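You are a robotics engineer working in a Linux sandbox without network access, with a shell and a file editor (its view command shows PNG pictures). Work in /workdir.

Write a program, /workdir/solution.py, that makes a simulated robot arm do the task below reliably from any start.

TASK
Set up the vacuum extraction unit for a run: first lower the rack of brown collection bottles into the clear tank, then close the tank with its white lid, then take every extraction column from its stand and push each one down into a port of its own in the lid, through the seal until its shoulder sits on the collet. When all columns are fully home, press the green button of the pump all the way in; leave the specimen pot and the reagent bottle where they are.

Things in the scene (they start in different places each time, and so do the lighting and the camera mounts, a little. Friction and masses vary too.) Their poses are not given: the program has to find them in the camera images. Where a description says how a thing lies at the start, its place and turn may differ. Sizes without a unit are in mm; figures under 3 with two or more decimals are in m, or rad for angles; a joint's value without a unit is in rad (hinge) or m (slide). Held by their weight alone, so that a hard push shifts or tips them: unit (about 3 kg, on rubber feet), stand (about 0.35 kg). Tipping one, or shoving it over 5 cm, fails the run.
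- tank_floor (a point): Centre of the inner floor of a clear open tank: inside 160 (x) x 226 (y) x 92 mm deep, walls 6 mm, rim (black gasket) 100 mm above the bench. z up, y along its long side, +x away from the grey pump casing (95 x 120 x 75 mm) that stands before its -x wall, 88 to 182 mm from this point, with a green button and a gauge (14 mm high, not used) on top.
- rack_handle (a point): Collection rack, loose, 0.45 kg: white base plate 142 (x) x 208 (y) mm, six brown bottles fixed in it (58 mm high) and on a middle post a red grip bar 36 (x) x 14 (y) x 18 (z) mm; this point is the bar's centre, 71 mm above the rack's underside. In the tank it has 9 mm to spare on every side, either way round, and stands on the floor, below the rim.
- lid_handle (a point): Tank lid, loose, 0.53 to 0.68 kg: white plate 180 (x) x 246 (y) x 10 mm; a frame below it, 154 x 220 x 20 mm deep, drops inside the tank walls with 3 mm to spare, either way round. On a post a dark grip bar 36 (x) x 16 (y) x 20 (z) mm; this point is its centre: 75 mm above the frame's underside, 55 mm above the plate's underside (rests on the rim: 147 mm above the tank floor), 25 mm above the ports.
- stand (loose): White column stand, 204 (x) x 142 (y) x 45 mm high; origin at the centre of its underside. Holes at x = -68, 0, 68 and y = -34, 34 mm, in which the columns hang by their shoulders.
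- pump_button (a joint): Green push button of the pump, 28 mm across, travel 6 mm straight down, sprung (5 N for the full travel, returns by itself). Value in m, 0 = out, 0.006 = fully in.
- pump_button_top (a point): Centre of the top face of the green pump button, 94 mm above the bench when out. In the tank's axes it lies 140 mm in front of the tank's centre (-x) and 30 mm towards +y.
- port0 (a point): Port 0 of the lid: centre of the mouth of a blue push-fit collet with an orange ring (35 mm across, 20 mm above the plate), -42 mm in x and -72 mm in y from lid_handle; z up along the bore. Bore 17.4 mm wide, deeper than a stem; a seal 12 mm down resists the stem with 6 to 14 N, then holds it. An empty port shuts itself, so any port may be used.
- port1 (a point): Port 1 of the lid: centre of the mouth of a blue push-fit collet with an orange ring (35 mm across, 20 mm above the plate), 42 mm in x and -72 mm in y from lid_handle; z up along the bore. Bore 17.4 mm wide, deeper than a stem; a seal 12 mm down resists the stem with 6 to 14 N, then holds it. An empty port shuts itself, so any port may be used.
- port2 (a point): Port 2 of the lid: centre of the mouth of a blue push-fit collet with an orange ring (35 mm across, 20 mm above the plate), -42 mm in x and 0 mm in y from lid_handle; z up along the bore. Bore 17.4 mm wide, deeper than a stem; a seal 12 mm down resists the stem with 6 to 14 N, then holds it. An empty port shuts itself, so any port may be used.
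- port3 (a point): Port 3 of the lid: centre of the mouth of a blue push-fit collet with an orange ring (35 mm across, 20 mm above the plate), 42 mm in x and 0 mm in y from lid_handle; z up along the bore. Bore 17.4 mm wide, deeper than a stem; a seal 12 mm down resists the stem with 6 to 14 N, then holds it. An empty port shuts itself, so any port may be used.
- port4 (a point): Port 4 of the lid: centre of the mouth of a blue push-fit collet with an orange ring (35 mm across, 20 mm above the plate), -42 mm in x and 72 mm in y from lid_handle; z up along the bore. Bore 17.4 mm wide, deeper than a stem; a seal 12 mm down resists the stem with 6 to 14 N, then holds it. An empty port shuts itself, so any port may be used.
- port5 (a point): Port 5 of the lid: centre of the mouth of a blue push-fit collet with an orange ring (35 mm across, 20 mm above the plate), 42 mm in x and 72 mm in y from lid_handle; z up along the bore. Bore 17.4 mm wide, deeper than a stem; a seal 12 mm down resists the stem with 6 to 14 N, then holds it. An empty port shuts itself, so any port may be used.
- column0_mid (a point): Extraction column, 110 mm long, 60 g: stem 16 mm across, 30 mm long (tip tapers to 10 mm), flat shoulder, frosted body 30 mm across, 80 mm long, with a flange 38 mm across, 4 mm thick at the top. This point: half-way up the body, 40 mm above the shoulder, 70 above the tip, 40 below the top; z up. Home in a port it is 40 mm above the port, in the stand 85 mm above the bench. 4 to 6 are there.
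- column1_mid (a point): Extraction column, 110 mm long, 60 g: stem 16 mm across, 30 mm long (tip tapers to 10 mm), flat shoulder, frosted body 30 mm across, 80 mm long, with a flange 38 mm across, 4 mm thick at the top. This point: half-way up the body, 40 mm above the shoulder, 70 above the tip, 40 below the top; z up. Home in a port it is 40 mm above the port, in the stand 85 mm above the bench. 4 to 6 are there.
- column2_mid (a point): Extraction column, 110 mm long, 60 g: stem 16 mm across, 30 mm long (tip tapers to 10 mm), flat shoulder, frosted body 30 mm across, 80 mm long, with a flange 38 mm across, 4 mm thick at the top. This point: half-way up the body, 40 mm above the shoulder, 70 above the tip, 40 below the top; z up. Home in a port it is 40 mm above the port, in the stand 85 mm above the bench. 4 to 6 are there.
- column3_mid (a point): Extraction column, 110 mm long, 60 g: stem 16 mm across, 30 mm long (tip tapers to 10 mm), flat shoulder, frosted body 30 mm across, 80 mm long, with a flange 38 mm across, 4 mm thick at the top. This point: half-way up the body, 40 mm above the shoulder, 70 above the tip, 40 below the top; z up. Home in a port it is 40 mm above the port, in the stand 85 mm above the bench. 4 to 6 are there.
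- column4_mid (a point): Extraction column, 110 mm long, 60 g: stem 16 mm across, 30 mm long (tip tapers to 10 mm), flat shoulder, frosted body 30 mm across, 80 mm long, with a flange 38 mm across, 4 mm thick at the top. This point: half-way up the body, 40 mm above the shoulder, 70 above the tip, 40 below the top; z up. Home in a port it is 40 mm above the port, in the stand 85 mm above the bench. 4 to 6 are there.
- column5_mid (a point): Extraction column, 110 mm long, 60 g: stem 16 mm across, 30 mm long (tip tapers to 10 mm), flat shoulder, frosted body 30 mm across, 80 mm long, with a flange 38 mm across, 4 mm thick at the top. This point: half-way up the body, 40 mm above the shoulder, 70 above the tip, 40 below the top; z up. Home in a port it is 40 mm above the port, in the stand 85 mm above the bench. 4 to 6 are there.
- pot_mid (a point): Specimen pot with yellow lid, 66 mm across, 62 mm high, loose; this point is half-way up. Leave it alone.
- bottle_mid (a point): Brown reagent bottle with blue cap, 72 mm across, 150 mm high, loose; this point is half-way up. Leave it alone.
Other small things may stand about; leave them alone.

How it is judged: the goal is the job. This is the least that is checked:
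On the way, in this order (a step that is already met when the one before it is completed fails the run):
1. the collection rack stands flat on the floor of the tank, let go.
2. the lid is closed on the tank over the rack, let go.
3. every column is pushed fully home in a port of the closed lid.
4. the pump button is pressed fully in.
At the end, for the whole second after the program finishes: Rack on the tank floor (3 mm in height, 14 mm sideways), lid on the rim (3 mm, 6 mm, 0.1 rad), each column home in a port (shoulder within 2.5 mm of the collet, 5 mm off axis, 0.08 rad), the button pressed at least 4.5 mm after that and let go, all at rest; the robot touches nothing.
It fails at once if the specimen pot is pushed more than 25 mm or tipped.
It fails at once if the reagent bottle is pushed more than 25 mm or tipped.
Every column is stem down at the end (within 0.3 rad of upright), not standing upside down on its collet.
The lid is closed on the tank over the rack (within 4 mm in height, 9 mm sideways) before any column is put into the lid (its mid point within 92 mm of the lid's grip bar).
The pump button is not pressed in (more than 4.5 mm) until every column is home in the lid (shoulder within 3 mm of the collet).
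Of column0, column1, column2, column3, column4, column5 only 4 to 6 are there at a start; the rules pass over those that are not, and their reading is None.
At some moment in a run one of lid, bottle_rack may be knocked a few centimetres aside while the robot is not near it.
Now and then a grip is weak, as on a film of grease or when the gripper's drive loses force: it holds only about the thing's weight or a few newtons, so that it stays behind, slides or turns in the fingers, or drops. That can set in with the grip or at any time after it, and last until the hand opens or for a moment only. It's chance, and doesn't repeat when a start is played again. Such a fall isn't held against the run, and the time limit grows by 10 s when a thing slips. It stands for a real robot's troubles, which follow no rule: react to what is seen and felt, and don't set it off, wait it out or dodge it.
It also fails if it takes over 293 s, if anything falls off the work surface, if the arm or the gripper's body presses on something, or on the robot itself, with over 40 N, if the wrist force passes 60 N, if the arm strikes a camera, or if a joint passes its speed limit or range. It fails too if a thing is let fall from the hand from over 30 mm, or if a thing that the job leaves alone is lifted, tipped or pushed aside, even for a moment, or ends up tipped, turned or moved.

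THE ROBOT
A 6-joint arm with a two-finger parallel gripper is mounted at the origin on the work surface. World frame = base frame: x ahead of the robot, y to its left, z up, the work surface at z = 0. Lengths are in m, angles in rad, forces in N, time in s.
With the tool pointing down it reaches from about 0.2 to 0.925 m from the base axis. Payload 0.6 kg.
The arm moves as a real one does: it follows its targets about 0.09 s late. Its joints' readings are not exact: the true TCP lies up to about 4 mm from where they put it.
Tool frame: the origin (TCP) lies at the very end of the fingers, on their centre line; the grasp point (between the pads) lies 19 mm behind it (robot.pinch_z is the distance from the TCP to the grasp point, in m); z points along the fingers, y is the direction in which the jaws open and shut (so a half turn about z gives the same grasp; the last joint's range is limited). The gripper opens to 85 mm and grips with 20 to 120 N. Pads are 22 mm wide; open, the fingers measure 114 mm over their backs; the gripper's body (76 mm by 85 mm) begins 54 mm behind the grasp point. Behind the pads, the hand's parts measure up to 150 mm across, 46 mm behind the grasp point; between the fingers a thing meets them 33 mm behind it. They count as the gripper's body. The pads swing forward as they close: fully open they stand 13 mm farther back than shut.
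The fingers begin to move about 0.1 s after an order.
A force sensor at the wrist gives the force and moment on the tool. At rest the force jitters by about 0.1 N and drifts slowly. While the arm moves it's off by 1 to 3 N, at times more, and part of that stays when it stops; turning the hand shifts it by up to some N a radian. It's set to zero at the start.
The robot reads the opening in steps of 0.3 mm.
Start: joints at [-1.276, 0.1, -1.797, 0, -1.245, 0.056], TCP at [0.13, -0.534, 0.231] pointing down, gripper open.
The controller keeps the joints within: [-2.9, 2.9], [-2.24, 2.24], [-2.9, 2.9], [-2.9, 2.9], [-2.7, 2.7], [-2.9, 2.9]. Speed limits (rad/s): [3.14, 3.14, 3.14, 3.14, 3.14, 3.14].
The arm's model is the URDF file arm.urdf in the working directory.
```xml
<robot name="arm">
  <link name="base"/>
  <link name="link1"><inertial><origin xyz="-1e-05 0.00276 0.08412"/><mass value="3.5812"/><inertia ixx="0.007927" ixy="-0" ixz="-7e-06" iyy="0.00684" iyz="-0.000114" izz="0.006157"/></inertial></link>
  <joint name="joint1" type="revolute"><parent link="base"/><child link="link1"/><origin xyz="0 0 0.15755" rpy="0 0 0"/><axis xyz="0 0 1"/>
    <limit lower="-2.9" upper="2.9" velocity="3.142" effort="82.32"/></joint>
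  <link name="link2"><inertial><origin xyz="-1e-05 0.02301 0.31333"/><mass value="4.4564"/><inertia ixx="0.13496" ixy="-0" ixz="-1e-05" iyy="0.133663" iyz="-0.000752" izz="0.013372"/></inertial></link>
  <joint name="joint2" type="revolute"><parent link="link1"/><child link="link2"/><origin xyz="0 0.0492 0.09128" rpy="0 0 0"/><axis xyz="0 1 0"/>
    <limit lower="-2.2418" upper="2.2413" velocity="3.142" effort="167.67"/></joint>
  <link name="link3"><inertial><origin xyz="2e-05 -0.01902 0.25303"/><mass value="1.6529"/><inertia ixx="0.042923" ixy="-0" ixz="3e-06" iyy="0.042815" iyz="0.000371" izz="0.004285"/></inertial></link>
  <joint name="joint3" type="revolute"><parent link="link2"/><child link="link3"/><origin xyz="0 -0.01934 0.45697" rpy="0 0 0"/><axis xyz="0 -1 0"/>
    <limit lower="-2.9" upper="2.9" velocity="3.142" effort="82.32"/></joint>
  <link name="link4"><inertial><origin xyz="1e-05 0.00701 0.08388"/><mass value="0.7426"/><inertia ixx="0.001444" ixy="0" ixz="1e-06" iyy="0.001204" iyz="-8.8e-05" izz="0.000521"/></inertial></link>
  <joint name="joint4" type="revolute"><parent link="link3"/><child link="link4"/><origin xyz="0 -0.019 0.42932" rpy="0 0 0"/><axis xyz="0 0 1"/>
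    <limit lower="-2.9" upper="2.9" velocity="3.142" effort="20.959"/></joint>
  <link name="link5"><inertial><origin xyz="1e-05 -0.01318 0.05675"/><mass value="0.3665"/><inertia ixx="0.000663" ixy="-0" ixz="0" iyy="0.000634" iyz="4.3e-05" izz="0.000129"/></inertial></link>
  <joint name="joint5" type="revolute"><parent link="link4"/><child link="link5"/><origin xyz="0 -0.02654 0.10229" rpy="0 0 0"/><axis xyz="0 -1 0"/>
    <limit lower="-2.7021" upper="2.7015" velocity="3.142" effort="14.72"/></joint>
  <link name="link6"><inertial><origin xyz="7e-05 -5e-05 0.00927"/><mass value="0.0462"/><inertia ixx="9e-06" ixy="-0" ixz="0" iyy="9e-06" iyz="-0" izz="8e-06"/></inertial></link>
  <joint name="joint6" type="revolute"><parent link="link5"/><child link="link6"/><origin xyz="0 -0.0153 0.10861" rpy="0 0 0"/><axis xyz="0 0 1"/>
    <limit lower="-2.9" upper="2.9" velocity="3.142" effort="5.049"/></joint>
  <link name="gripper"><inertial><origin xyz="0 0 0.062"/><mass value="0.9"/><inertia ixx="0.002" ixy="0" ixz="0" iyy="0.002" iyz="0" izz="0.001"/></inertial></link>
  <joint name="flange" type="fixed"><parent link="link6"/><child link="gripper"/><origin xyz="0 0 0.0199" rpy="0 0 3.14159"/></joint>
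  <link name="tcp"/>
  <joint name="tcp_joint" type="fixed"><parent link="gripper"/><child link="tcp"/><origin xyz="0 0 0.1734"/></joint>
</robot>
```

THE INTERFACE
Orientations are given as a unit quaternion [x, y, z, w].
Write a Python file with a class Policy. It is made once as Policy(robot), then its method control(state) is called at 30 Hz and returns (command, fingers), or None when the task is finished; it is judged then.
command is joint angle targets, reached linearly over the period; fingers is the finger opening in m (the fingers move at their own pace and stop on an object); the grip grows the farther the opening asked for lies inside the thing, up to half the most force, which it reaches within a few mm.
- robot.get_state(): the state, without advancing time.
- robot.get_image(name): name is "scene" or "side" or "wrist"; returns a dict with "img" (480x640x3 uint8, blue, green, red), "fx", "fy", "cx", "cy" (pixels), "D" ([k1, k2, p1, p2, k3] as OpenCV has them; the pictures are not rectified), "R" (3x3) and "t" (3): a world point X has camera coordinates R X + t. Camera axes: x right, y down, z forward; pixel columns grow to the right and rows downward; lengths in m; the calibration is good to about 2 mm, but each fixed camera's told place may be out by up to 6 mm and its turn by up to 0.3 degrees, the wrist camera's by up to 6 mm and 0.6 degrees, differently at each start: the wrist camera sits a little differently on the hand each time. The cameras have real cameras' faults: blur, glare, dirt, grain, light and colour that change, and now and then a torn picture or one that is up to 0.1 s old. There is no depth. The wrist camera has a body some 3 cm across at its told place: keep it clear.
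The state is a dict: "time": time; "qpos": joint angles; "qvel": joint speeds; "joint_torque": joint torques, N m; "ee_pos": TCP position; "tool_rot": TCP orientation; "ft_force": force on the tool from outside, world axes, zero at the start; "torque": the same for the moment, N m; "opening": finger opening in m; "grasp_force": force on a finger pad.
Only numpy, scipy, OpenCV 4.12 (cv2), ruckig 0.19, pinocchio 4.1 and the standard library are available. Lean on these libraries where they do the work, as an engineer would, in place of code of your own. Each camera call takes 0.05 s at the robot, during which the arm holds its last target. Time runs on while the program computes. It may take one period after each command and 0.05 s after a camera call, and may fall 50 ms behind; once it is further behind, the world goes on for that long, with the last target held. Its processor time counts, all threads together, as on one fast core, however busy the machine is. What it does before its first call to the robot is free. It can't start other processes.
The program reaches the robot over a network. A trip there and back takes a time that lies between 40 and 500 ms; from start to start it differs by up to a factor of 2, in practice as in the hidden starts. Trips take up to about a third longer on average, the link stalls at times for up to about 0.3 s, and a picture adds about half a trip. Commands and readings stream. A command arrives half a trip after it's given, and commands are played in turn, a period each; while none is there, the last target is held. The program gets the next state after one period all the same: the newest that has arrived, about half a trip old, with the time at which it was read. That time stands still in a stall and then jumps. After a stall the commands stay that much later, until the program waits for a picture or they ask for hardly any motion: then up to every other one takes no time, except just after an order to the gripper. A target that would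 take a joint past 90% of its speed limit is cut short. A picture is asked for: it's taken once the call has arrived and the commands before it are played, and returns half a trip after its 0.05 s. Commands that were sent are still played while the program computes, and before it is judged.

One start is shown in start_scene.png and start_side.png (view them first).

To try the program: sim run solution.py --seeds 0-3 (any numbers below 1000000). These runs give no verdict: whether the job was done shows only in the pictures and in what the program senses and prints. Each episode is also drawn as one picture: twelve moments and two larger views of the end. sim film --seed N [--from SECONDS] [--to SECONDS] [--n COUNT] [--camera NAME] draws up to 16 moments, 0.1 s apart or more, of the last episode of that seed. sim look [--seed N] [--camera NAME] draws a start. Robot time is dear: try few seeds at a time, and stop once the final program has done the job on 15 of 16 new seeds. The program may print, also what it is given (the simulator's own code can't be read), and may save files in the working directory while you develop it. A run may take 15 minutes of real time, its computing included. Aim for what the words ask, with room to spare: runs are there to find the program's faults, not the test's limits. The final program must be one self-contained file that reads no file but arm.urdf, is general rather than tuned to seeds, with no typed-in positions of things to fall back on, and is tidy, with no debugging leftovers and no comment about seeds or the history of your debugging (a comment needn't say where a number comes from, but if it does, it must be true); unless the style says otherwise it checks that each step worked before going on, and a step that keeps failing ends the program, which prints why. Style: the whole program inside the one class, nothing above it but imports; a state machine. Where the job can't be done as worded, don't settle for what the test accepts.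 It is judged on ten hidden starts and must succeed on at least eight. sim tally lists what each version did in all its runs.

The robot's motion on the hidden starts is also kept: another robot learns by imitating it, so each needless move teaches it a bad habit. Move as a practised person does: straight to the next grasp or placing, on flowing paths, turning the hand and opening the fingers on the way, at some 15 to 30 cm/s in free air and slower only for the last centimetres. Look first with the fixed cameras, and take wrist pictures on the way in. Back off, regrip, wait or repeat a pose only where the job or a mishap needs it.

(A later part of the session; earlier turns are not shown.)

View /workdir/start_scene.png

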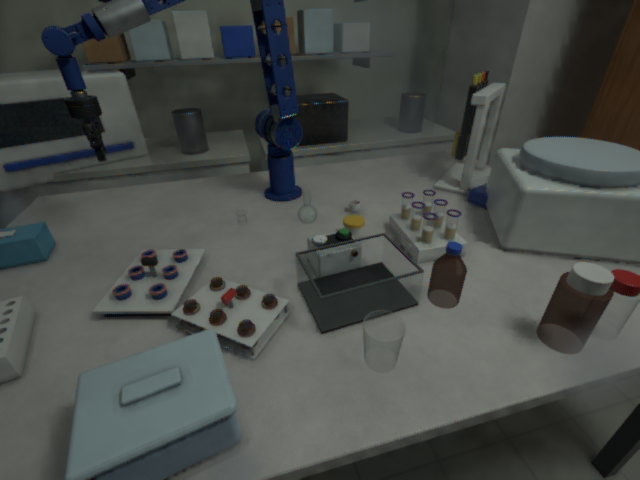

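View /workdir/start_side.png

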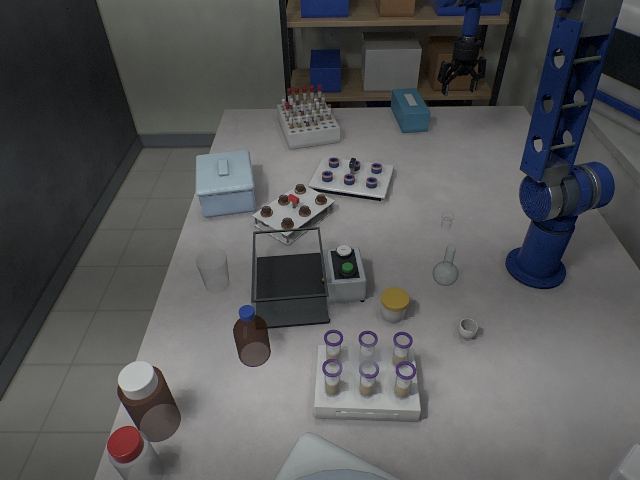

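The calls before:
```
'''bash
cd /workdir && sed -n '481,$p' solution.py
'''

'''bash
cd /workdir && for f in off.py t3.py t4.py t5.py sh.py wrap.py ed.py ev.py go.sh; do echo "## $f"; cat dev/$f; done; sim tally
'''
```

```text
            rate = 1.0
            if all(speed <= self.SLOW for begin, profile, _, _, speed in plan if clock < begin + profile.duration):
                lead = self.state["ee_pos"][2] - self.target[2]
                rate = np.clip((self.MAX_LEAD - lead) / 0.005 + 0.2, 0.2, 1.0)
            clock += rate * self.PERIOD
            target = origin + sum(direction * profile.at_time(np.clip(clock - begin, 0, profile.duration))[0][0]
                                  for begin, profile, direction, _, _ in plan)
            velocity = (target - self.target) / self.PERIOD
            self.aim(target)
            yield
        return False

    def profile(self, length, speed):
        limits = InputParameter(1)
        limits.target_position, limits.max_velocity = [length], [speed]
        limits.max_acceleration, limits.max_jerk = [self.ACCELERATION], [self.JERK]
        trajectory = Trajectory(1)
        Ruckig(1).calculate(limits, trajectory)
        return trajectory

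    def brake(self, velocity):
        periods = int(np.linalg.norm(velocity[:3]) / 0.06)
        for share in np.linspace(1, 0, periods + 2)[1:-1]:
            self.aim(self.target + share * velocity * self.PERIOD)
            yield

    def route(self, goal, height, blend=0.02):
        """Legs that go up to a height, across and down to the goal, with rounded corners."""
        if np.linalg.norm(goal[:2] - self.target[:2]) < 0.005:
            return [(goal, self.FAST, 0)]
        across = goal.copy()
        across[2] = max(goal[2], height)
        return [(self.raised(height), self.FAST, 0), (across, self.FAST, blend), (goal, self.FAST, blend)]

    def travel(self, goal, height):
        yield from self.move(self.route(goal, height))

    def raised(self, height):
        return self.target + max(height - self.target[2], 0.0) * self.UP

    def over(self, goal):
        return goal + (self.target[2] - goal[2]) * self.UP

    def back_off(self, distance):
        yield from self.move([(self.target + distance * self.UP, self.NEAR, 0)])

    def ease_off(self):
        """Take the spring out of the arm, so that the hand stays put when it lets go."""
        yield from self.move([(self.raised(self.state["ee_pos"][2] - 0.0005), self.NEAR, 0)])

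    def wait(self, periods):
        for _ in range(periods):
            yield

    def aim(self, target):
        """Set the joint targets for these hand coordinates (Newton steps from the last ones)."""
        goal = self.pose_from(target)
        for _ in range(3):
            jacobian = pin.computeFrameJacobian(self.arm, self.arm_data, self.joints, self.tcp)
            pin.framesForwardKinematics(self.arm, self.arm_data, self.joints)
            error = pin.log6(self.arm_data.oMf[self.tcp].actInv(goal)).vector
            self.joints = self.joints + np.linalg.solve(jacobian, error)
        self.target = target

    # ------------------------------------------------------------------ hand

    def close_to(self, opening, force):
        """Close the fingers; true once they grip with this force, false if they end up with less."""
        self.fingers, touching = opening, 0
        for _ in range(40):
            yield
            if self.state["grasp_force"] > force:
                return True
            touching += self.state["grasp_force"] > 1
            if touching > 12:
                break
        return False

    def holds(self, load):
        """Whether the bar is still between the pads; notes where that was last so."""
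        held = self.state["opening"] > load.bar - 0.006 and self.state["grasp_force"] > 0.5
        if held:
            self.last_held = np.array(self.state["ee_pos"])
        return held

    def release(self):
        self.fingers = self.OPEN
        for _ in range(45):
            yield
            if self.state["opening"] > self.OPEN - 0.012:
                break

    def force(self):
        return np.array(self.state["ft_force"])

    def force_guard(self, limit):
        rest = self.force()
        return lambda: np.linalg.norm(self.force() - rest) > limit

    def hand_pose(self):
        return pin.XYZQUATToSE3(np.r_[self.state["ee_pos"], self.state["tool_rot"]])

    def hand_at(self, pose, height, near_yaw):
        """Coordinates of the hand on the z axis of a thing, pointing at it."""
        return self.coordinates(pose * pin.SE3(self.POINT_DOWN, np.array([0, 0, height])), near_yaw)

    def grip_yaw(self, pose):
        """Of the two ways round to take a bar, the one with less turning from here to the tank."""
        return self.nearest_angle(self.yaw(pose), 0.4 * self.target[3] + 0.6 * self.yaw(self.tank), np.pi)

    # ------------------------------------------------------------------ geometry

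    def pose_from(self, coordinates):
        tilt = pin.exp3(np.r_[coordinates[4:], 0.0])
        return pin.SE3(tilt @ pin.rpy.rpyToMatrix(0, 0, coordinates[3]) @ self.POINT_DOWN, coordinates[:3])

    def coordinates(self, hand, near_yaw):
        upright = pin.SE3(hand.rotation @ self.POINT_DOWN, hand.translation)
        return np.r_[hand.translation, self.nearest_angle(self.yaw(upright), near_yaw, 2 * np.pi),
                     self.tilt_vector(upright)[:2]]

    @staticmethod
    def coordinates_at(position, yaw):
        return np.r_[position, yaw, 0.0, 0.0]

    @staticmethod
    def flat_pose(position, yaw):
        return pin.SE3(pin.rpy.rpyToMatrix(0, 0, float(yaw)), np.array(position, float))

    @staticmethod
    def shifted(pose, offset):
        return pose * pin.SE3(np.eye(3), np.array(offset, float))

    @staticmethod
    def apply(pose, points):
        return points @ pose.rotation.T + pose.translation

    @staticmethod
    def tilt_vector(pose):
        return pin.log3(pin.Quaternion.FromTwoVectors(np.array([0, 0, 1.0]), pose.rotation[:, 2].copy()).matrix())

    @staticmethod
    def nearest_angle(angle, near, period):
        return angle + period * np.round((near - angle) / period)

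    def tilt(self, pose):
        return np.linalg.norm(self.tilt_vector(pose))

    def yaw(self, pose):
        turn = pin.exp3(-self.tilt_vector(pose)) @ pose.rotation
        return np.arctan2(turn[1, 0], turn[0, 0])

    def level(self, pose):
        return self.flat_pose(pose.translation, self.yaw(pose))

    def trued(self, pose):
        """A tilt this small is the camera's error."""
        return pose if self.tilt(pose) > 0.05 else self.level(pose)

    def nearest_half_turn(self, pose, yaw):
        return pose * self.flat_pose([0, 0, 0], 0 if np.cos(self.yaw(pose) - yaw) > 0 else np.pi)

    # ------------------------------------------------------------------ models of the things

    def make_models(self):
        """Outlines for the wrist camera and plan patterns for the fixed cameras.

        An outline has a row for each edge point: position, outward normal, tangent, depth of the
        side wall below it (which widens the outline where it faces the camera), colour weights.
        """
        def around_six(radius, height, colour):
            return np.vstack([self.circle(centre + [0, 0, height], radius, colour) for centre in self.SIX])

        def box(x, y, bottom, top):
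            return np.array(list(itertools.product((-x, x), (-y, y), (bottom, top))))

        self.rack = SimpleNamespace(
            name="rack", pose=None, bar=0.014, height=0.071, seat=-0.021, play=0.009,
            corners=box(0.071, 0.104, -0.071, -0.026), spots=self.SIX + [0, 0, -0.022],
            outline=np.vstack([around_six(0.0107, -0.013, self.GREY), around_six(0.0183, -0.0265, self.DARK),
                               self.rectangle(0.0174, 0.0064, 0.008, self.RED, 6, wall=0.014, span=0.6)]))
        self.lid = SimpleNamespace(
            name="lid", pose=None, bar=0.016, height=0.075, seat=0.055, play=0.003,
            corners=box(0.090, 0.123, -0.075, -0.045), spots=self.SIX + [0, 0, -0.025],
            outline=np.vstack([around_six(0.0147, -0.025, self.BLUE), around_six(0.0088, -0.025, self.BLACK)]))
        self.rim_outline = np.vstack([self.rectangle(0.086, 0.119, 0, self.DARK, 48, wall=0.003, span=0.97),
                                      self.rectangle(0.080, 0.113, 0, self.DARK, 24, wall=0.003, outward=-1)])
        self.flange_outline = np.vstack([self.circle([0, 0, 0], 0.0187, self.PURPLE, 40, wall=0.0022),
                                         self.circle([0, 0, 0], 0.0136, self.PURPLE, 40, wall=0.0022, outward=-1)])
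        # Between the fingers the flange lies in shade and its sides are hidden; x points to the camera.
        outer = self.circle([0, 0, 0], 0.019, self.SHADED, 60, wall=0.004)
        shoulder = self.circle([0, 0, -0.080], 0.015, self.WHITE, 60)
        packing = self.circle([0, 0, -0.076], 0.0132, self.TAN, 60)
        self.held_outline = np.vstack([self.circle([0, 0, 0], 0.0135, self.SHADED, 40, wall=0.004, outward=-1),
                                       outer[abs(outer[:, 3]) > 0.78], shoulder[shoulder[:, 3] > 0.7],
                                       packing[packing[:, 3] > 0.5]])
        self.button_outline = self.circle([0, 0, 0], 0.014, self.GREEN, 40, wall=0.005)

        # name: (height of the origin, turns to try, least score, [(feature, points, weight), ...])
        any_turn = np.radians(np.arange(-90, 90, 4))
        rim = self.rectangle(0.083, 0.116, 0, self.DARK, 6)[:, :3]
        self.patterns = {
            "rack": (self.rack.height, any_turn, 0.4, [("brown", self.rack.spots, 1), ("red", np.zeros((1, 3)), 0.5)]),
            "lid": (self.lid.height, any_turn, 0.15, [("blue", self.SIX + [0, 0, -0.032], 1)]),
            "tank": (self.RIM_HEIGHT, np.radians(np.arange(-60, 60, 2)), 0.4,
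                     [("line", rim, 1), ("green", self.BUTTON[None], 0.5)]),
            "stand": (self.STAND_FLANGE_HEIGHT, any_turn, 0.05, [("ring", self.HOLES, 1)]),
        }

    @staticmethod
    def circle(centre, radius, colour, count=24, wall=0.0, outward=1):
        angles = np.linspace(0, 2 * np.pi, count, endpoint=False)
        rays = np.c_[np.cos(angles), np.sin(angles), np.zeros(count)]
        return np.c_[centre + radius * rays, outward * rays, np.cross([0, 0, 1], rays),
                     np.tile([wall, *colour], (count, 1))]

    @staticmethod
    def segment(start, end, normal, colour, count, wall=0.0):
        tangent = np.subtract(end, start) / np.linalg.norm(np.subtract(end, start))
        return np.c_[np.linspace(start, end, count), np.tile([*normal, *tangent, wall, *colour], (count, 1))]

    def rectangle(self, x, y, z, colour, count, wall=0.0, outward=1, span=0.9):
        sides = []
        for side in (-1, 1):
            normal = side * outward
            style = colour, count, wall
            sides += [self.segment((side * x, -span * y, z), (side * x, span * y, z), (normal, 0, 0), *style),
                      self.segment((-span * x, side * y, z), (span * x, side * y, z), (0, normal, 0), *style)]
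        return np.vstack(sides)

    def pad_outline(self, opening):
        """The edges of the finger pads that the wrist camera sees against the bench (hand frame)."""
        tip = np.sqrt(0.0575 ** 2 - (opening / 2 - 0.0057) ** 2) - 0.0575
        edges = []
        for side in (-1, 1):
            face, back = side * opening / 2, side * (opening / 2 + 0.0067)
            edges += [
                self.segment((0.011, face + side * 0.002, tip - 0.0033), (0.011, back - side * 0.001, tip - 0.0033),
                             (1, 0, 0), self.DARK, 8),
                self.segment((-0.007, face, tip), (0.007, face, tip), (0, -side, 0), self.DARK, 10),
                self.segment((-0.011, face, tip - 0.003), (-0.011, face, tip - 0.020), (-1, -side, 0), self.DARK, 10),
                self.segment((0.011, back, tip - 0.005), (0.011, back, tip - 0.010), (0, side, 0), self.DARK, 5)]
        return np.vstack(edges)

    # ------------------------------------------------------------------ pictures

    def look(self):
        """Let the arm settle and take a wrist picture."""
        yield from self.wait(4)
        return self.photo("wrist")

    def photo(self, name):
        """An undistorted picture with the bench as white (1, 1, 1); .camera maps world to camera."""
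        shot = self.robot.get_image(name)
        matrix = np.array([[shot["fx"], 0, shot["cx"]], [0, shot["fy"], shot["cy"]], [0, 0, 1]])
        if name not in self.lenses:
            self.lenses[name] = cv2.initUndistortRectifyMap(matrix, np.array(shot["D"], float), None, matrix,
                                                            shot["img"].shape[1::-1], cv2.CV_32FC1)
        image = cv2.remap(shot["img"], *self.lenses[name], cv2.INTER_LINEAR, borderMode=cv2.BORDER_REPLICATE)
        pixels = image[::8, ::8].reshape(-1, 3) if name == "wrist" else image[200:400:4, 180:500:4].reshape(-1, 3)
        brightness = pixels.sum(1)
        low, high = np.percentile(brightness, [55, 85])
        white = pixels[(brightness >= low) & (brightness <= high)].mean(0)
        view = SimpleNamespace(image=cv2.transform(np.float32(image), np.diag(1 / np.maximum(white, 1))),
                               matrix=matrix, camera=pin.SE3(np.array(shot["R"]), np.array(shot["t"])),
                               hidden=np.zeros(image.shape[:2], np.uint8))
        if name == "wrist":
            if self.told_mount is None:
                self.told_mount, self.mount_error = view.camera * self.hand_pose(), pin.SE3.Identity()
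            view.hand = view.camera.actInv(self.told_mount)
            view.camera = self.mount_error * view.camera
            view.opening = self.robot.get_state()["opening"]
            for side in (-1, 1):
                face = side * (view.opening / 2 - 0.001)
                finger = [(x, face + side * out, z) for x in (-0.013, 0.013)
                          for out, z in ((0, 0), (0.016, 0), (0, -0.07), (0.06, -0.05), (0.06, -0.08))]
                self.hide(view, self.apply(view.hand, np.array(finger)))
            palm = itertools.product((-0.040, 0.038), (-0.045, 0.045), (-0.073, -0.1))
            self.hide(view, self.apply(view.hand, np.array(list(palm))))
        return view

    def project(self, view, points):
        rays = self.apply(view.camera, points) @ view.matrix.T
        return rays[:, :2] / np.maximum(rays[:, 2:], 0.01)

    @staticmethod
    def point_at_height(view, pixel, height):
        eye = view.camera.inverse()
        ray = eye.rotation @ np.linalg.solve(view.matrix, [*pixel, 1])
        return eye.translation + ray * (height - eye.translation[2]) / ray[2]

    @staticmethod
    def unmasked(view):
        return SimpleNamespace(**{**vars(view), "hidden": np.zeros_like(view.hidden)})

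    def hide(self, view, points):
        """Mark what lies behind the hull of these world points as not to be seen."""
        cv2.fillConvexPoly(view.hidden, cv2.convexHull(np.int32(self.project(view, points))), 1)

    # ------------------------------------------------------------------ rough search in plan views
< truncated lines 301-327 >
...016) < 0.0035, (radius < 0.009) | (abs(radius - 0.025) < 0.003)
            response = np.maximum(cv2.filter2D(purple, -1, band / band.sum() - 1.5 * beside / beside.sum()), 0)
            return cv2.GaussianBlur(response, (0, 0), 0.0025 / cell)
        if feature == "line":
            return cv2.GaussianBlur(darker_than_around(0.02), (0, 0), 0.003 / cell)
        if feature == "red":
            strength = (red - np.maximum(green, blue)) / scale / 0.7
        elif feature == "green":
            strength = (green - np.maximum(red, blue)) / scale / 0.3
        elif feature == "blue":
            strength = np.minimum((blue - green) / scale / 0.3, 1) * darker_than_around(0.06)
        else:
            strength = np.minimum((red - blue) / scale / 0.2, 1) * darker_than_around(0.06)
        return cv2.GaussianBlur(np.clip(strength, 0, 1), (0, 0), 0.006 / cell)

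    def search(self, views, name):
        """The level pose within the arm's reach at which a thing's pattern scores best, or None."""
        height, turns, least, parts = self.patterns[name]
        cell, margin, corner, (width, length) = 0.003, 55, np.array([0.18, -0.66]), (240, 440)
        maps = [self.plan_feature(views, feature, [*corner, height + points[0, 2]], (width, length), cell)
                * (weight / len(points)) for feature, points, weight in parts]
        maps = [np.pad(grid, margin) for grid in maps]
        free = np.ones((length, width), np.uint8)
        if name == "lid" and self.stand is not None:      # purple flanges can pass for blue collets
            cv2.circle(free, np.int32((self.stand.translation[:2] - corner) / cell).tolist(), int(0.2 / cell), 0, -1)
        best, pose = least, None
        for turn in turns:
            score = np.zeros((length, width), np.float32)
            for grid, (_, points, _) in zip(maps, parts):
                offsets = self.apply(self.flat_pose([0, 0, 0], turn), points)[:, :2]
                for column, row in np.rint(offsets / cell).astype(int) + margin:
                    score += grid[row:row + length, column:column + width]
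            _, peak, _, place = cv2.minMaxLoc(score, free)
            if peak > best:
                best, pose = peak, self.flat_pose([*(corner + cell * np.array(place)), height], turn)
        return pose

    def find_flanges(self, views):
        """Rough places of the flanges at the stand."""
        cell, cells = 0.002, 150
        corner = self.stand.translation - [cell * cells / 2, cell * cells / 2, 0]
        score = self.plan_feature(views, "ring", corner, (cells, cells), cell)
        rows, columns = np.nonzero((score == maximum_filter(score, 21)) & (score > max(0.15, 0.35 * score.max())))
        tops = corner + cell * np.c_[columns, rows, 0 * rows]
        return [top for top in tops if np.linalg.norm(top - self.stand.translation) < 0.13]

    # ------------------------------------------------------------------ exact poses from edges

    def find_edges(self, view, outline, pose, reach):
        """Look up to reach pixels to either side of each outline point for the edge it predicts."""
        normals, tangents = outline[:, 3:6] @ pose.rotation.T, outline[:, 6:9] @ pose.rotation.T
        towards_camera = view.camera.inverse().translation - self.apply(pose, outline[:, :3])
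        wall = outline[:, 9] * ((towards_camera * normals).sum(1) > 0)
        points = outline[:, :3] - np.outer(wall, [0, 0, 1])
        world = self.apply(pose, points)
        pixels = self.project(view, world)
        across = (self.project(view, world + 1e-4 * tangents) - pixels)[:, ::-1] * [1, -1]
        across /= np.linalg.norm(across, axis=1, keepdims=True) + 1e-12
        across *= np.sign(((self.project(view, world + 1e-4 * normals) - pixels) * across).sum(1, keepdims=True))
        inside = np.clip(pixels, 4, np.array(view.hidden.shape[::-1]) - 5)
        visible = (inside == pixels).all(1) & (view.hidden[np.int32(inside[:, 1]), np.int32(inside[:, 0])] == 0)

        steps = np.arange(-reach - 3, reach + 3.1, 0.5)
        samples = cv2.remap(view.image, np.float32(inside[:, None] + steps[:, None] * across[:, None]), None,
                            cv2.INTER_LINEAR, borderMode=cv2.BORDER_REPLICATE)
        slope = 2 * gaussian_filter1d(np.einsum("nkc,nc->nk", samples, outline[:, 10:]), 1.8, axis=1, order=1)[:, 5:-5]
        peak = slope[:, 1:-1].argmax(1) + 1
        before, at, after = (slope[np.arange(len(peak)), peak + k] for k in (-1, 0, 1))
        found = visible & (at > 0.02) & (at >= before) & (at >= after)
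        shift = steps[5:-5][peak] + 0.25 * (before - after) / np.minimum(before - 2 * at + after, -1e-9)
        return points, pixels + across * np.where(found, shift, 0)[:, None], across, found, visible

    def fit(self, view, outline, start, prior, info, reaches):
        """Robust Gauss-Newton fit of a pose, from start, drawn to prior with this information."""
        pose = start
        for reach in reaches:
            points, edges, across, found, visible = self.find_edges(view, outline, pose, reach)
            for tolerance in (reach, reach / 2, max(reach / 4, 0.7)):
                world = self.apply(pose, points)
                pixels = self.project(view, world)
                error = ((pixels - edges) * across).sum(1)
                depth = np.maximum(self.apply(view.camera, world)[:, 2:], 0.01)
                gradient = np.c_[across, -(across * pixels).sum(1)] @ view.matrix @ view.camera.rotation / depth
                jacobian = np.c_[gradient, np.cross(world - pose.translation, gradient)]
                weighted = jacobian.T * (found / (1 + (error / tolerance) ** 2) ** 2)
                gained = weighted @ jacobian
                offset = np.r_[pose.translation - prior.translation, pin.log3(pose.rotation @ prior.rotation.T)]
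                step = -np.linalg.solve(gained + info, weighted @ error + info @ offset)
                pose = pin.SE3(pin.exp3(step[3:]) @ pose.rotation, pose.translation + step[:3])
        agreeing = int((found & (abs(error) < 1.2)).sum())
        return SimpleNamespace(pose=pose, gained=gained, agreeing=agreeing, quality=agreeing / max(visible.sum(), 25))

    def best_fit(self, view, outline, starts, spread, reaches=(9, 5, 3, 2), enough=0.85):
        """The best fit from several starts; spread says how far the pose may stray from a start."""
        info, best = np.diag(1 / np.square(spread)), None
        for start in starts:
            fit = self.fit(view, outline, start, start, info, reaches)
            if best is None or fit.agreeing > best.agreeing:
                best = fit
            if best.quality > enough and best.agreeing > 0.25 * len(outline):
                break
        return best

    def around(self, pose, step):
        return [self.shifted(pose, [x, y, 0]) for x, y in itertools.product((0, -step, step), repeat=2)]

    def calibrate_wrist(self, view):
        """Refine where the camera sits on the hand from how it sees the empty finger pads."""
        if self.mount_info is None:
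            self.mount_info = np.diag(1 / np.square([0.004] * 3 + [0.005] * 3))
            starts = self.around(self.mount_error, 0.004)
        else:
            starts = [self.mount_error]
        outline = self.pad_outline(view.opening)
        outline[:, :3] = self.apply(self.told_mount, outline[:, :3])
        outline[:, 3:9] = (outline[:, 3:9].reshape(-1, 3) @ self.told_mount.rotation.T).reshape(-1, 6)
        own = self.unmasked(view)
        own.camera = pin.SE3.Identity()
        fit = max((self.fit(own, outline, start, self.mount_error, self.mount_info, (8, 5, 3, 2)) for start in starts),
                  key=lambda candidate: candidate.agreeing)
        if fit.quality > 0.7:
            view.camera = fit.pose * self.mount_error.actInv(view.camera)
            self.mount_error, self.mount_info = fit.pose, self.mount_info + fit.gained
        elif len(starts) > 1:
            self.mount_info = None

    def measure_load(self, view, load, guess):
        """The full pose of the rack or lid, near a guess or anywhere else in the picture, or None."""
        spread, reaches = [0.02] * 3 + [0.1] * 3, (10, 7, 5, 3, 2)
        fit = self.best_fit(view, load.outline, [guess], spread, reaches)
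        if fit.quality < 0.68 or fit.agreeing < 0.3 * len(load.outline):
            slid = [guess * pin.SE3(pin.rpy.rpyToMatrix(0, pitch, 0), np.array([0, 0, -drop]))
                    for drop, pitch in itertools.product((0, 0.01, 0.02), (0, -0.15, 0.15))]
            starts = [fit.pose] + self.poses_from_spots(view, load, guess) + self.around(guess, 0.009)[1:] + slid[1:]
            fit = self.best_fit(view, load.outline, starts, spread, reaches, enough=0.75)
        return fit.pose if fit.quality > 0.45 and fit.agreeing > 0.25 * len(load.outline) else None

    def find_spots(self, view, load):
        """The rack's brown bottles or the lid's orange rings in a wrist picture, as rows of pixel x, y."""
        blue, green, red = cv2.split(cv2.GaussianBlur(view.image, (0, 0), 1))
        warmth = (red - blue) / (red + green + blue + 0.45)
        spots = []
        for level in (0.1, 0.05, 0.025, 0.012):
            for contour in cv2.findContours(np.uint8(warmth > level), cv2.RETR_EXTERNAL, cv2.CHAIN_APPROX_SIMPLE)[0]:
                (x, y), radius = cv2.minEnclosingCircle(contour)
                if not 9 < radius < 65 or cv2.contourArea(cv2.convexHull(contour)) < 1.4 * radius ** 2:
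                    continue
                if view.hidden[int(y), int(x)]:
                    continue
                middle = tuple(slice(max(int(at - 0.7 * radius), 0), int(at + 0.7 * radius)) for at in (y, x))
                blue_inside = np.percentile(warmth[middle], 20) < -0.05
                wanted = blue_inside if load is self.lid else not blue_inside and np.median(red[middle]) < 0.8
                if wanted and all(np.hypot(x - u, y - v) > size for u, v, size in spots):
                    spots.append((x, y, radius))
        spots.sort(key=lambda spot: np.hypot(*(spot[:2] - view.matrix[:2, 2])))
        return np.array([spot[:2] for spot in spots[:9]]).reshape(-1, 2)

    def place_of_spots(self, view, load):
        """A rough place for the rack or lid from those of its spots that are in view, or None."""
        spots = self.find_spots(view, load)
        if len(spots) < 2:
            return None
        return self.flat_pose(self.point_at_height(view, np.median(spots, axis=0), load.height), self.target[3])

    def poses_from_spots(self, view, load, guess):
        """Likely poses of the rack or lid: level ones from two spots in a row, tilted ones from three."""
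        spots, poses = self.find_spots(view, load), []
        points = [self.point_at_height(view, spot, guess.translation[2] + load.spots[0, 2]) for spot in spots]
        for first, second in itertools.permutations(points, 2):
            x, y, _ = second - first
            if abs(np.hypot(x, y) - 0.072) < 0.010:
                poses += [self.shifted(self.flat_pose(first, np.arctan2(-x, y)), -load.spots[k]) for k in (0, 2)]
        for three, corner in itertools.product(itertools.permutations(spots, 3), ([0, 1, 2], [1, 0, 3])):
            _, turns, places = cv2.solveP3P(load.spots[corner], np.array(three), view.matrix, None, cv2.SOLVEPNP_AP3P)
            poses += [view.camera.actInv(pin.SE3(pin.exp3(turn.ravel()), place.ravel()))
                      for turn, place in zip(turns, places)]

        def mismatch(pose):
            expected = self.project(view, self.apply(pose, load.spots))
            misses = np.linalg.norm(expected[:, None] - spots, axis=2).min(1)
            return np.minimum(misses, 25).sum() + 30 * (1 - pose.rotation[2, 2])

        likely = [pose for pose in poses if pose.rotation[2, 2] > 0.6 and 0.03 < pose.translation[2] < 0.26]
        return sorted(likely, key=mismatch)[:14]

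    def measure_tank(self, view):
        """Fit the rim. Its inner and outer edges are easily confused, so hold its height and try shifts first."""
        pose = self.level(self.tank)
        for step, reaches in ((0.010, (12, 6, 3, 2)), (0.012, (5, 3, 2)), (0.006, (5, 3, 2))):
            pose = self.best_fit(view, self.rim_outline, self.around(pose, step),
                                 [0.015, 0.015, 0.00005, 0.0005, 0.0005, 0.08], reaches).pose
        fit = self.best_fit(view, self.rim_outline, [pose], [0.005, 0.005, 0.002, 0.005, 0.005, 0.02], (3, 2, 2))
        if fit.quality > 0.5:
            self.tank = fit.pose
        return fit.quality > 0.5

    def measure_ports(self, view, held):
        """Follow the shifts of the closed lid within its play, by the ports that no column hides."""
        sections = ((0, 0.020), (-0.080, 0.016), (-self.COLUMN_LENGTH, 0.006))
        body = np.vstack([self.circle([0, 0, z], radius, self.DARK, 12)[:, :3] for z, radius in sections])
        for pose in [held] + [self.flat_pose(self.column_home(port), 0) for port in self.filled]:
            self.hide(view, self.apply(pose, body))
        starts = self.around(self.lid.pose, 0.004) + self.around(self.lid.pose, 0.010)[1:]
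        fit = self.best_fit(view, self.lid.outline, starts, [0.003, 0.003, 0.0005, 0.004, 0.004, 0.01], (6, 4, 3, 2))
        if fit.quality > 0.5:
            self.lid.pose = self.level(fit.pose)
        return fit.quality > 0.5

    def measure_released_column(self, view, home):
        """The top of the column that stands between the open fingers, or None."""
        starts = [self.flat_pose(home + [0, 0, rise], self.target[3]) for rise in (0, 0.015, 0.010, 0.005)]
        starts += self.around(starts[1], 0.004)[1:]
        flange = self.held_outline[self.held_outline[:, 2] == 0]
        fit = self.best_fit(self.unmasked(view), flange, starts, [0.002, 0.002, 0.004, 0.01, 0.01, 0.01])
        return fit.pose.translation.copy() if fit.quality > 0.45 else None

    def measure_columns(self, view):
        """The tops of the columns in the stand."""
        fits = [self.best_fit(view, self.flange_outline, [self.flat_pose(top, 0)], [0.003] * 3 + [0.01] * 3)
                for top in self.find_flanges([view])]
        tops = np.array([fit.pose.translation for fit in fits if fit.quality > 0.5])
        return [np.r_[top[:2], np.median(tops[:, 2])] for top in tops]

    def measure_held_column(self, view):
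        """The pose of the column in the hand, where it may have slid or turned, or None."""
        upright = self.flat_pose(view.hand.act(np.array([0, 0, self.in_hand.translation[2]])), self.target[3])
        starts = [self.shifted(upright, [x, 0, 0]) for x in (0, -0.004, 0.004)]
        fit = self.best_fit(self.unmasked(view), self.held_outline, starts, [0.004] * 3 + [0.1, 0.1, 0.01], enough=0.7)
        if fit.quality < 0.45:
            return None
        if self.tilt(fit.pose) > 0.03:
            return fit.pose
        return self.shifted(self.level(self.shifted(fit.pose, [0, 0, -0.04])), [0, 0, 0.04])
```

```text
## off.py
import sys,pickle,time,numpy as np,cv2,pinocchio as pin
sys.path.insert(0,'/workdir');import solution
np.set_printoptions(precision=1,suppress=True,linewidth=200)
class Rob:
    pinch_z=.0187
    def get_image(s,n):return s.c
    def get_state(s):return s.c['st']
def mk():
    r=Rob();return r,solution.Policy(r)
def ph(P,c,name='wrist'):
    P.robot.c=c
    if 'st' in c:P.state=c['st']
    return P.photo(name)
def sp(P,T):return None if T is None else (T.translation*1e3,round(np.degrees(P.yaw(T)),1),P.tilt_vector(T)[:2]*1e3)
def spy(P):
    f=P.best_fit
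    def g(*a,**k):
        r=f(*a,**k);P.q=(round(r.quality,2),r.agreeing);P.last=r;return r
    P.best_fit=g
## t3.py
from off import *
import glob
for f in sorted(glob.glob('data/r[0-9]*.pkl')):
    d=pickle.load(open(f,'rb'))['pics'];al=[i for i,c in enumerate(d) if c['tag']=='align_load'];ck=[c for c in d if c['tag']=='check_load']
    if not ck:continue
    r,P=mk();spy(P);vs=[ph(P,d[0],'scene'),ph(P,d[1],'side')];T0=P.search(vs,'tank');P.calibrate_wrist(ph(P,d[2]));P.calibrate_wrist(ph(P,d[3]))
    P.tank=T0;P.measure_tank(ph(P,ck[0]));T=P.tank;o=[]
    for k in range(6):
        v=ph(P,d[al[0]]);pose=P.measure_load(v,P.rack,v.hand*pin.SE3(P.POINT_DOWN,np.array([0,0,-.02])));P.hide(v,P.apply(pose,P.rack.corners))
        P.tank=T0 if k==0 else P.flat_pose(T.translation+np.random.uniform(-1,1,3)*[.014,.014,.002],P.yaw(T)+np.random.uniform(-.07,.07));t=time.time();P.measure_tank(v)
        o.append('%.1f/%.2f'%(np.linalg.norm(P.tank.translation-T.translation)*1e3,P.q[0]))
    print(f,(T0.translation-T.translation)*1e3,*o,round(time.time()-t,2))
## t4.py
from off import *
import glob,re
for f in sorted(glob.glob('data/r[0-9]*.pkl')):
    D=pickle.load(open(f,'rb'));d=D['pics'];r,P=mk();spy(P)
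    for i in(2,3):P.calibrate_wrist(ph(P,d[i]))
    o=[]
    for e in D['ev']:
        m=re.search(r'pic (\d+) held_outline.*?\[(.*?)\].*ABOVE (\S+)',e)
        if m:
            c=d[int(m[1])];p=np.array(m[2].split(),float)/1e3;p[2]-=float(m[3])/1e3;P.target=c['cmd'];t=P.measure_released_column(ph(P,c),p+[.001,-.001,0]);o.append('%s>%.1f(%.2f)'%(m[3],(P.last.pose.translation[2]-p[2])*1e3,P.q[0]))
    if o:print(f,*o)
d=pickle.load(open('data/s0.pkl','rb'));r,P=mk()
ims=[cv2.resize(d['side']['img'][120:240,170:290],None,fx=6,fy=6),cv2.resize(d['scene']['img'][300:480,50:270],None,fx=4,fy=4)];cv2.imwrite('pics/b.png',np.hstack(ims))
## t5.py
from off import *
import glob
def run(f,sel,verbose):
    d=pickle.load(open(f,'rb'))['pics'];r,P=mk();spy(P)
    for i in(2,3):P.calibrate_wrist(ph(P,d[i]))
    o=[]
    for i,k in sel(d):
        v=ph(P,d[i]);P.target=d[i]['cmd'];L=getattr(P,k);t=time.time();T=P.measure_load(v,L,P.flat_pose([0.2,.5,.07],0));t=time.time()-t
        if verbose:print(f,i,k,sp(P,T),P.q,len(P.find_spots(v,L)),sp(P,P.place_of_spots(v,L)),round(t,2))
        else:o.append('%s:%d:%.2f'%(k,len(P.find_spots(v,L)),P.q[0]))
    if o:print(f,*o)
run('data/d20.pkl',lambda d:[(4,'rack'),(5,'rack'),(6,'rack'),(11,'lid'),(12,'lid'),(13,'lid'),(13,'rack'),(17,'lid')],1)
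run('data/d21.pkl',lambda d:[(6,'rack'),(9,'rack'),(6,'lid')],1)
for f in sorted(glob.glob('data/r[0-9]*.pkl')):
    run(f,lambda d:[(i,k) for t in('approach_load','align_load','check_load') for i,k in zip([[i for i,c in enumerate(d) if c['tag']==t][j] for j in(0,-1)],('rack','lid'))] if len(d)>11 else [],0)
## sh.py
import pickle,sys,numpy as np,cv2
ims=[]
for a in sys.argv[1:]:
  sd,idx=a.split(':');d=pickle.load(open(f'/workdir/data/r{sd}.pkl','rb'))
  for i in eval(idx+','):
    c=d['pics'][i];K=np.array([[c['fx'],0,c['cx']],[0,c['fy'],c['cy']],[0,0,1]]);im=cv2.undistort(c['img'],K,np.array(c['D']));im=np.uint8(np.clip(im/np.percentile(im,85),0,1.15)**.75*228)
    for f in c.get('fits',[]):
        for u in f:
            if 0<u[0]<639 and 0<u[1]<479:im[int(u[1]+.5),int(u[0]+.5)]=(0,255,0)
    cv2.putText(im,f"{sd}:{i} {c['tag']} {c['st']['time']:.1f}",(5,20),0,.7,(0,0,255),2);ims.append(im)
while len(ims)%3:ims.append(ims[0]*0)
cv2.imwrite('/workdir/pics/a.png',np.vstack([np.hstack(ims[i:i+3]) for i in range(0,len(ims),3)]))
## wrap.py


import pickle, time, os
class Policy(Policy):
    def __init__(s, robot):
        s.log=[];s.pics=[];s.ev=[];s.name='survey';s.state=None
        class R:
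            pinch_z=robot.pinch_z
            get_state=staticmethod(robot.get_state)
            def get_image(_,n):
                c=robot.get_image(n);s.pics.append(dict(c,name=n,tag=s.name,st=robot.get_state(),cmd=s.target.copy()));return c
        s.file='/workdir/data/run_%d_%d.pkl'%(time.time()%1e6,os.getpid())
        print('FILE',s.file)
        super().__init__(R())
    def note(s,*a):
        s.ev.append('%.1f '%(s.state['time'] if s.state else 0)+' '.join(str(np.round(x,1)) if isinstance(x,np.ndarray) else str(x) for x in a))
    def enter(s,n):
        s.name=n
        if s.state: s.note('>',n,'tcp',s.state['ee_pos']*1e3,'F',s.force(),'open %.1f g %.0f'%(s.state['opening']*1e3,s.state['grasp_force']),*(['dz %.1f'%((s.state['ee_pos'][2]-s.goal[2])*1e3)] if s.goal is not None and n in('check_load','check_column','grip_column','approach_button') else []))
        super().enter(n)
    def best_fit(s,v,o,*a,**k):
        r=super().best_fit(v,o,*a,**k);n='rack' if o is s.rack.outline else 'lid' if o is s.lid.outline else ([k for k,x in vars(s).items() if x is o]+['flange'])[0]
        s.note('   pic',len(s.pics)-1,n,'q %.2f %d'%(r.quality,r.agreeing),r.pose.translation*1e3,'yaw %.1f'%np.degrees(s.yaw(r.pose)),'tilt',s.tilt_vector(r.pose)[:2]*1e3,*(['hand',v.hand.actInv(r.pose).translation*1e3] if s.name.startswith('align') else []),*(['ABOVE %.1f'%((r.pose.translation[2]-s.column_home(s.ports[0])[2])*1e3)] if s.name=='check_column' else []))
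        s.pics[-1].setdefault('fits',[]).append(s.project(v,s.apply(r.pose,o[:,:3])));return r
    def retry(s,*a):
        s.note('RETRY',*a);print('%.1f'%s.state['time'],end=' ');return super().retry(*a)
    done=(0,0,0)
    def dump(s):
        a,b,c=s.done;s.done=(len(s.log),len(s.pics),len(s.ev))
        with open(s.file,'ab') as f:pickle.dump(dict(log=s.log[a:],pics=s.pics[b:],ev=s.ev[c:]),f)
    def control(s,st):
        try: r=super().control(st)
        except Exception: s.dump();raise
        s.log.append(dict(st,cmd=s.target.copy(),name=s.name,fing=s.fingers,**({} if s.goal is None else dict(goal=s.goal))))
        s.dump()
        return r
## ed.py
class Ed:
    def __init__(s):s.s=open('/workdir/solution.py').read()
    def __call__(s,a,b):
        assert s.s.count(a)==1,(s.s.count(a),a)
        s.s=s.s.replace(a,b)
    def fn(s,name,b):
        import re
        m=re.search(r'    def %s\(.*?(?=\n\n    (def |@|# ---)|\n\Z)'%name,s.s,re.S);s.s=s.s[:m.start()]+b.strip('\n')+s.s[m.end():]
    def save(s):open('/workdir/solution.py','w').write(s.s)
## ev.py
import pickle,sys
print('\n'.join(pickle.load(open(f'/workdir/data/r{sys.argv[1]}.pkl','rb'))['ev']))
## go.sh
cd /workdir; cat solution.py $2 dev/wrap.py > dev/full.py; sim run dev/full.py --seeds $1 | tee dev/last.txt | grep -v FILE
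python3 - <<'P'
import re,os
for m in re.finditer(r'seed (\d+): (?:(?!\nseed ).)*?FILE (\S+)',open('/workdir/dev/last.txt').read(),re.S):
    import pickle
    D=dict(log=[],pics=[],ev=[]);f=open(m[2],'rb')
    try:
        while 1:
            for k,v in pickle.load(f).items():D[k]+=v
    except Exception:pass
    pickle.dump(D,open(f'/workdir/data/r{m[1]}.pkl','wb'));os.remove(m[2])
P
version 1, dev/cap.py: 16 runs, on seeds 0-15; peak wrist force 0 N, highest fall 0 mm, largest shift of a thing to be left alone 0 mm
version 2, dev/views.py: 3 runs, on seeds 0-2; peak wrist force 2 N, highest fall 0 mm, largest shift of a thing to be left alone 0 mm
version 3, dev/col.py: 1 runs, on seeds 1; peak wrist force 29 N, highest fall 0 mm, largest shift of a thing to be left alone 0 mm
version 4, dev/full.py: 2 runs, on seeds 0-1; peak wrist force 34 N, highest fall 0 mm, largest shift of a thing to be left alone 0 mm
version 5, dev/full.py: 4 runs, on seeds 0-3; peak wrist force 47 N, highest fall 0 mm, largest shift of a thing to be left alone 0 mm
version 6, dev/full.py: 8 runs, on seeds 4-11; peak wrist force 34 N, highest fall 0 mm, largest shift of a thing to be left alone 0 mm
version 7, dev/full.py: 1 runs, on seeds 4; peak wrist force 5 N, highest fall 0 mm, largest shift of a thing to be left alone 0 mm
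version 8, dev/full.py: 1 runs, on seeds 3; peak wrist force 4 N, highest fall 0 mm, largest shift of a thing to be left alone 0 mm
version 9, dev/full.py: 8 runs, on seeds 12-19; peak wrist force 30 N, highest fall 0 mm, largest shift of a thing to be left alone 0 mm
version 10, dev/full.py: 2 runs, on seeds 20-21; peak wrist force 12 N, highest fall 21 mm, largest shift of a thing to be left alone 0 mm
version 11, dev/full.py: 4 runs, on seeds 22-25; peak wrist force 15 N, highest fall 17 mm, largest shift of a thing to be left alone 0 mm
version 12, dev/full.py: 8 runs, on seeds 100-107; peak wrist force 29 N, highest fall 61 mm, largest shift of a thing to be left alone 0 mm
The program as it stands hasn't run.
```

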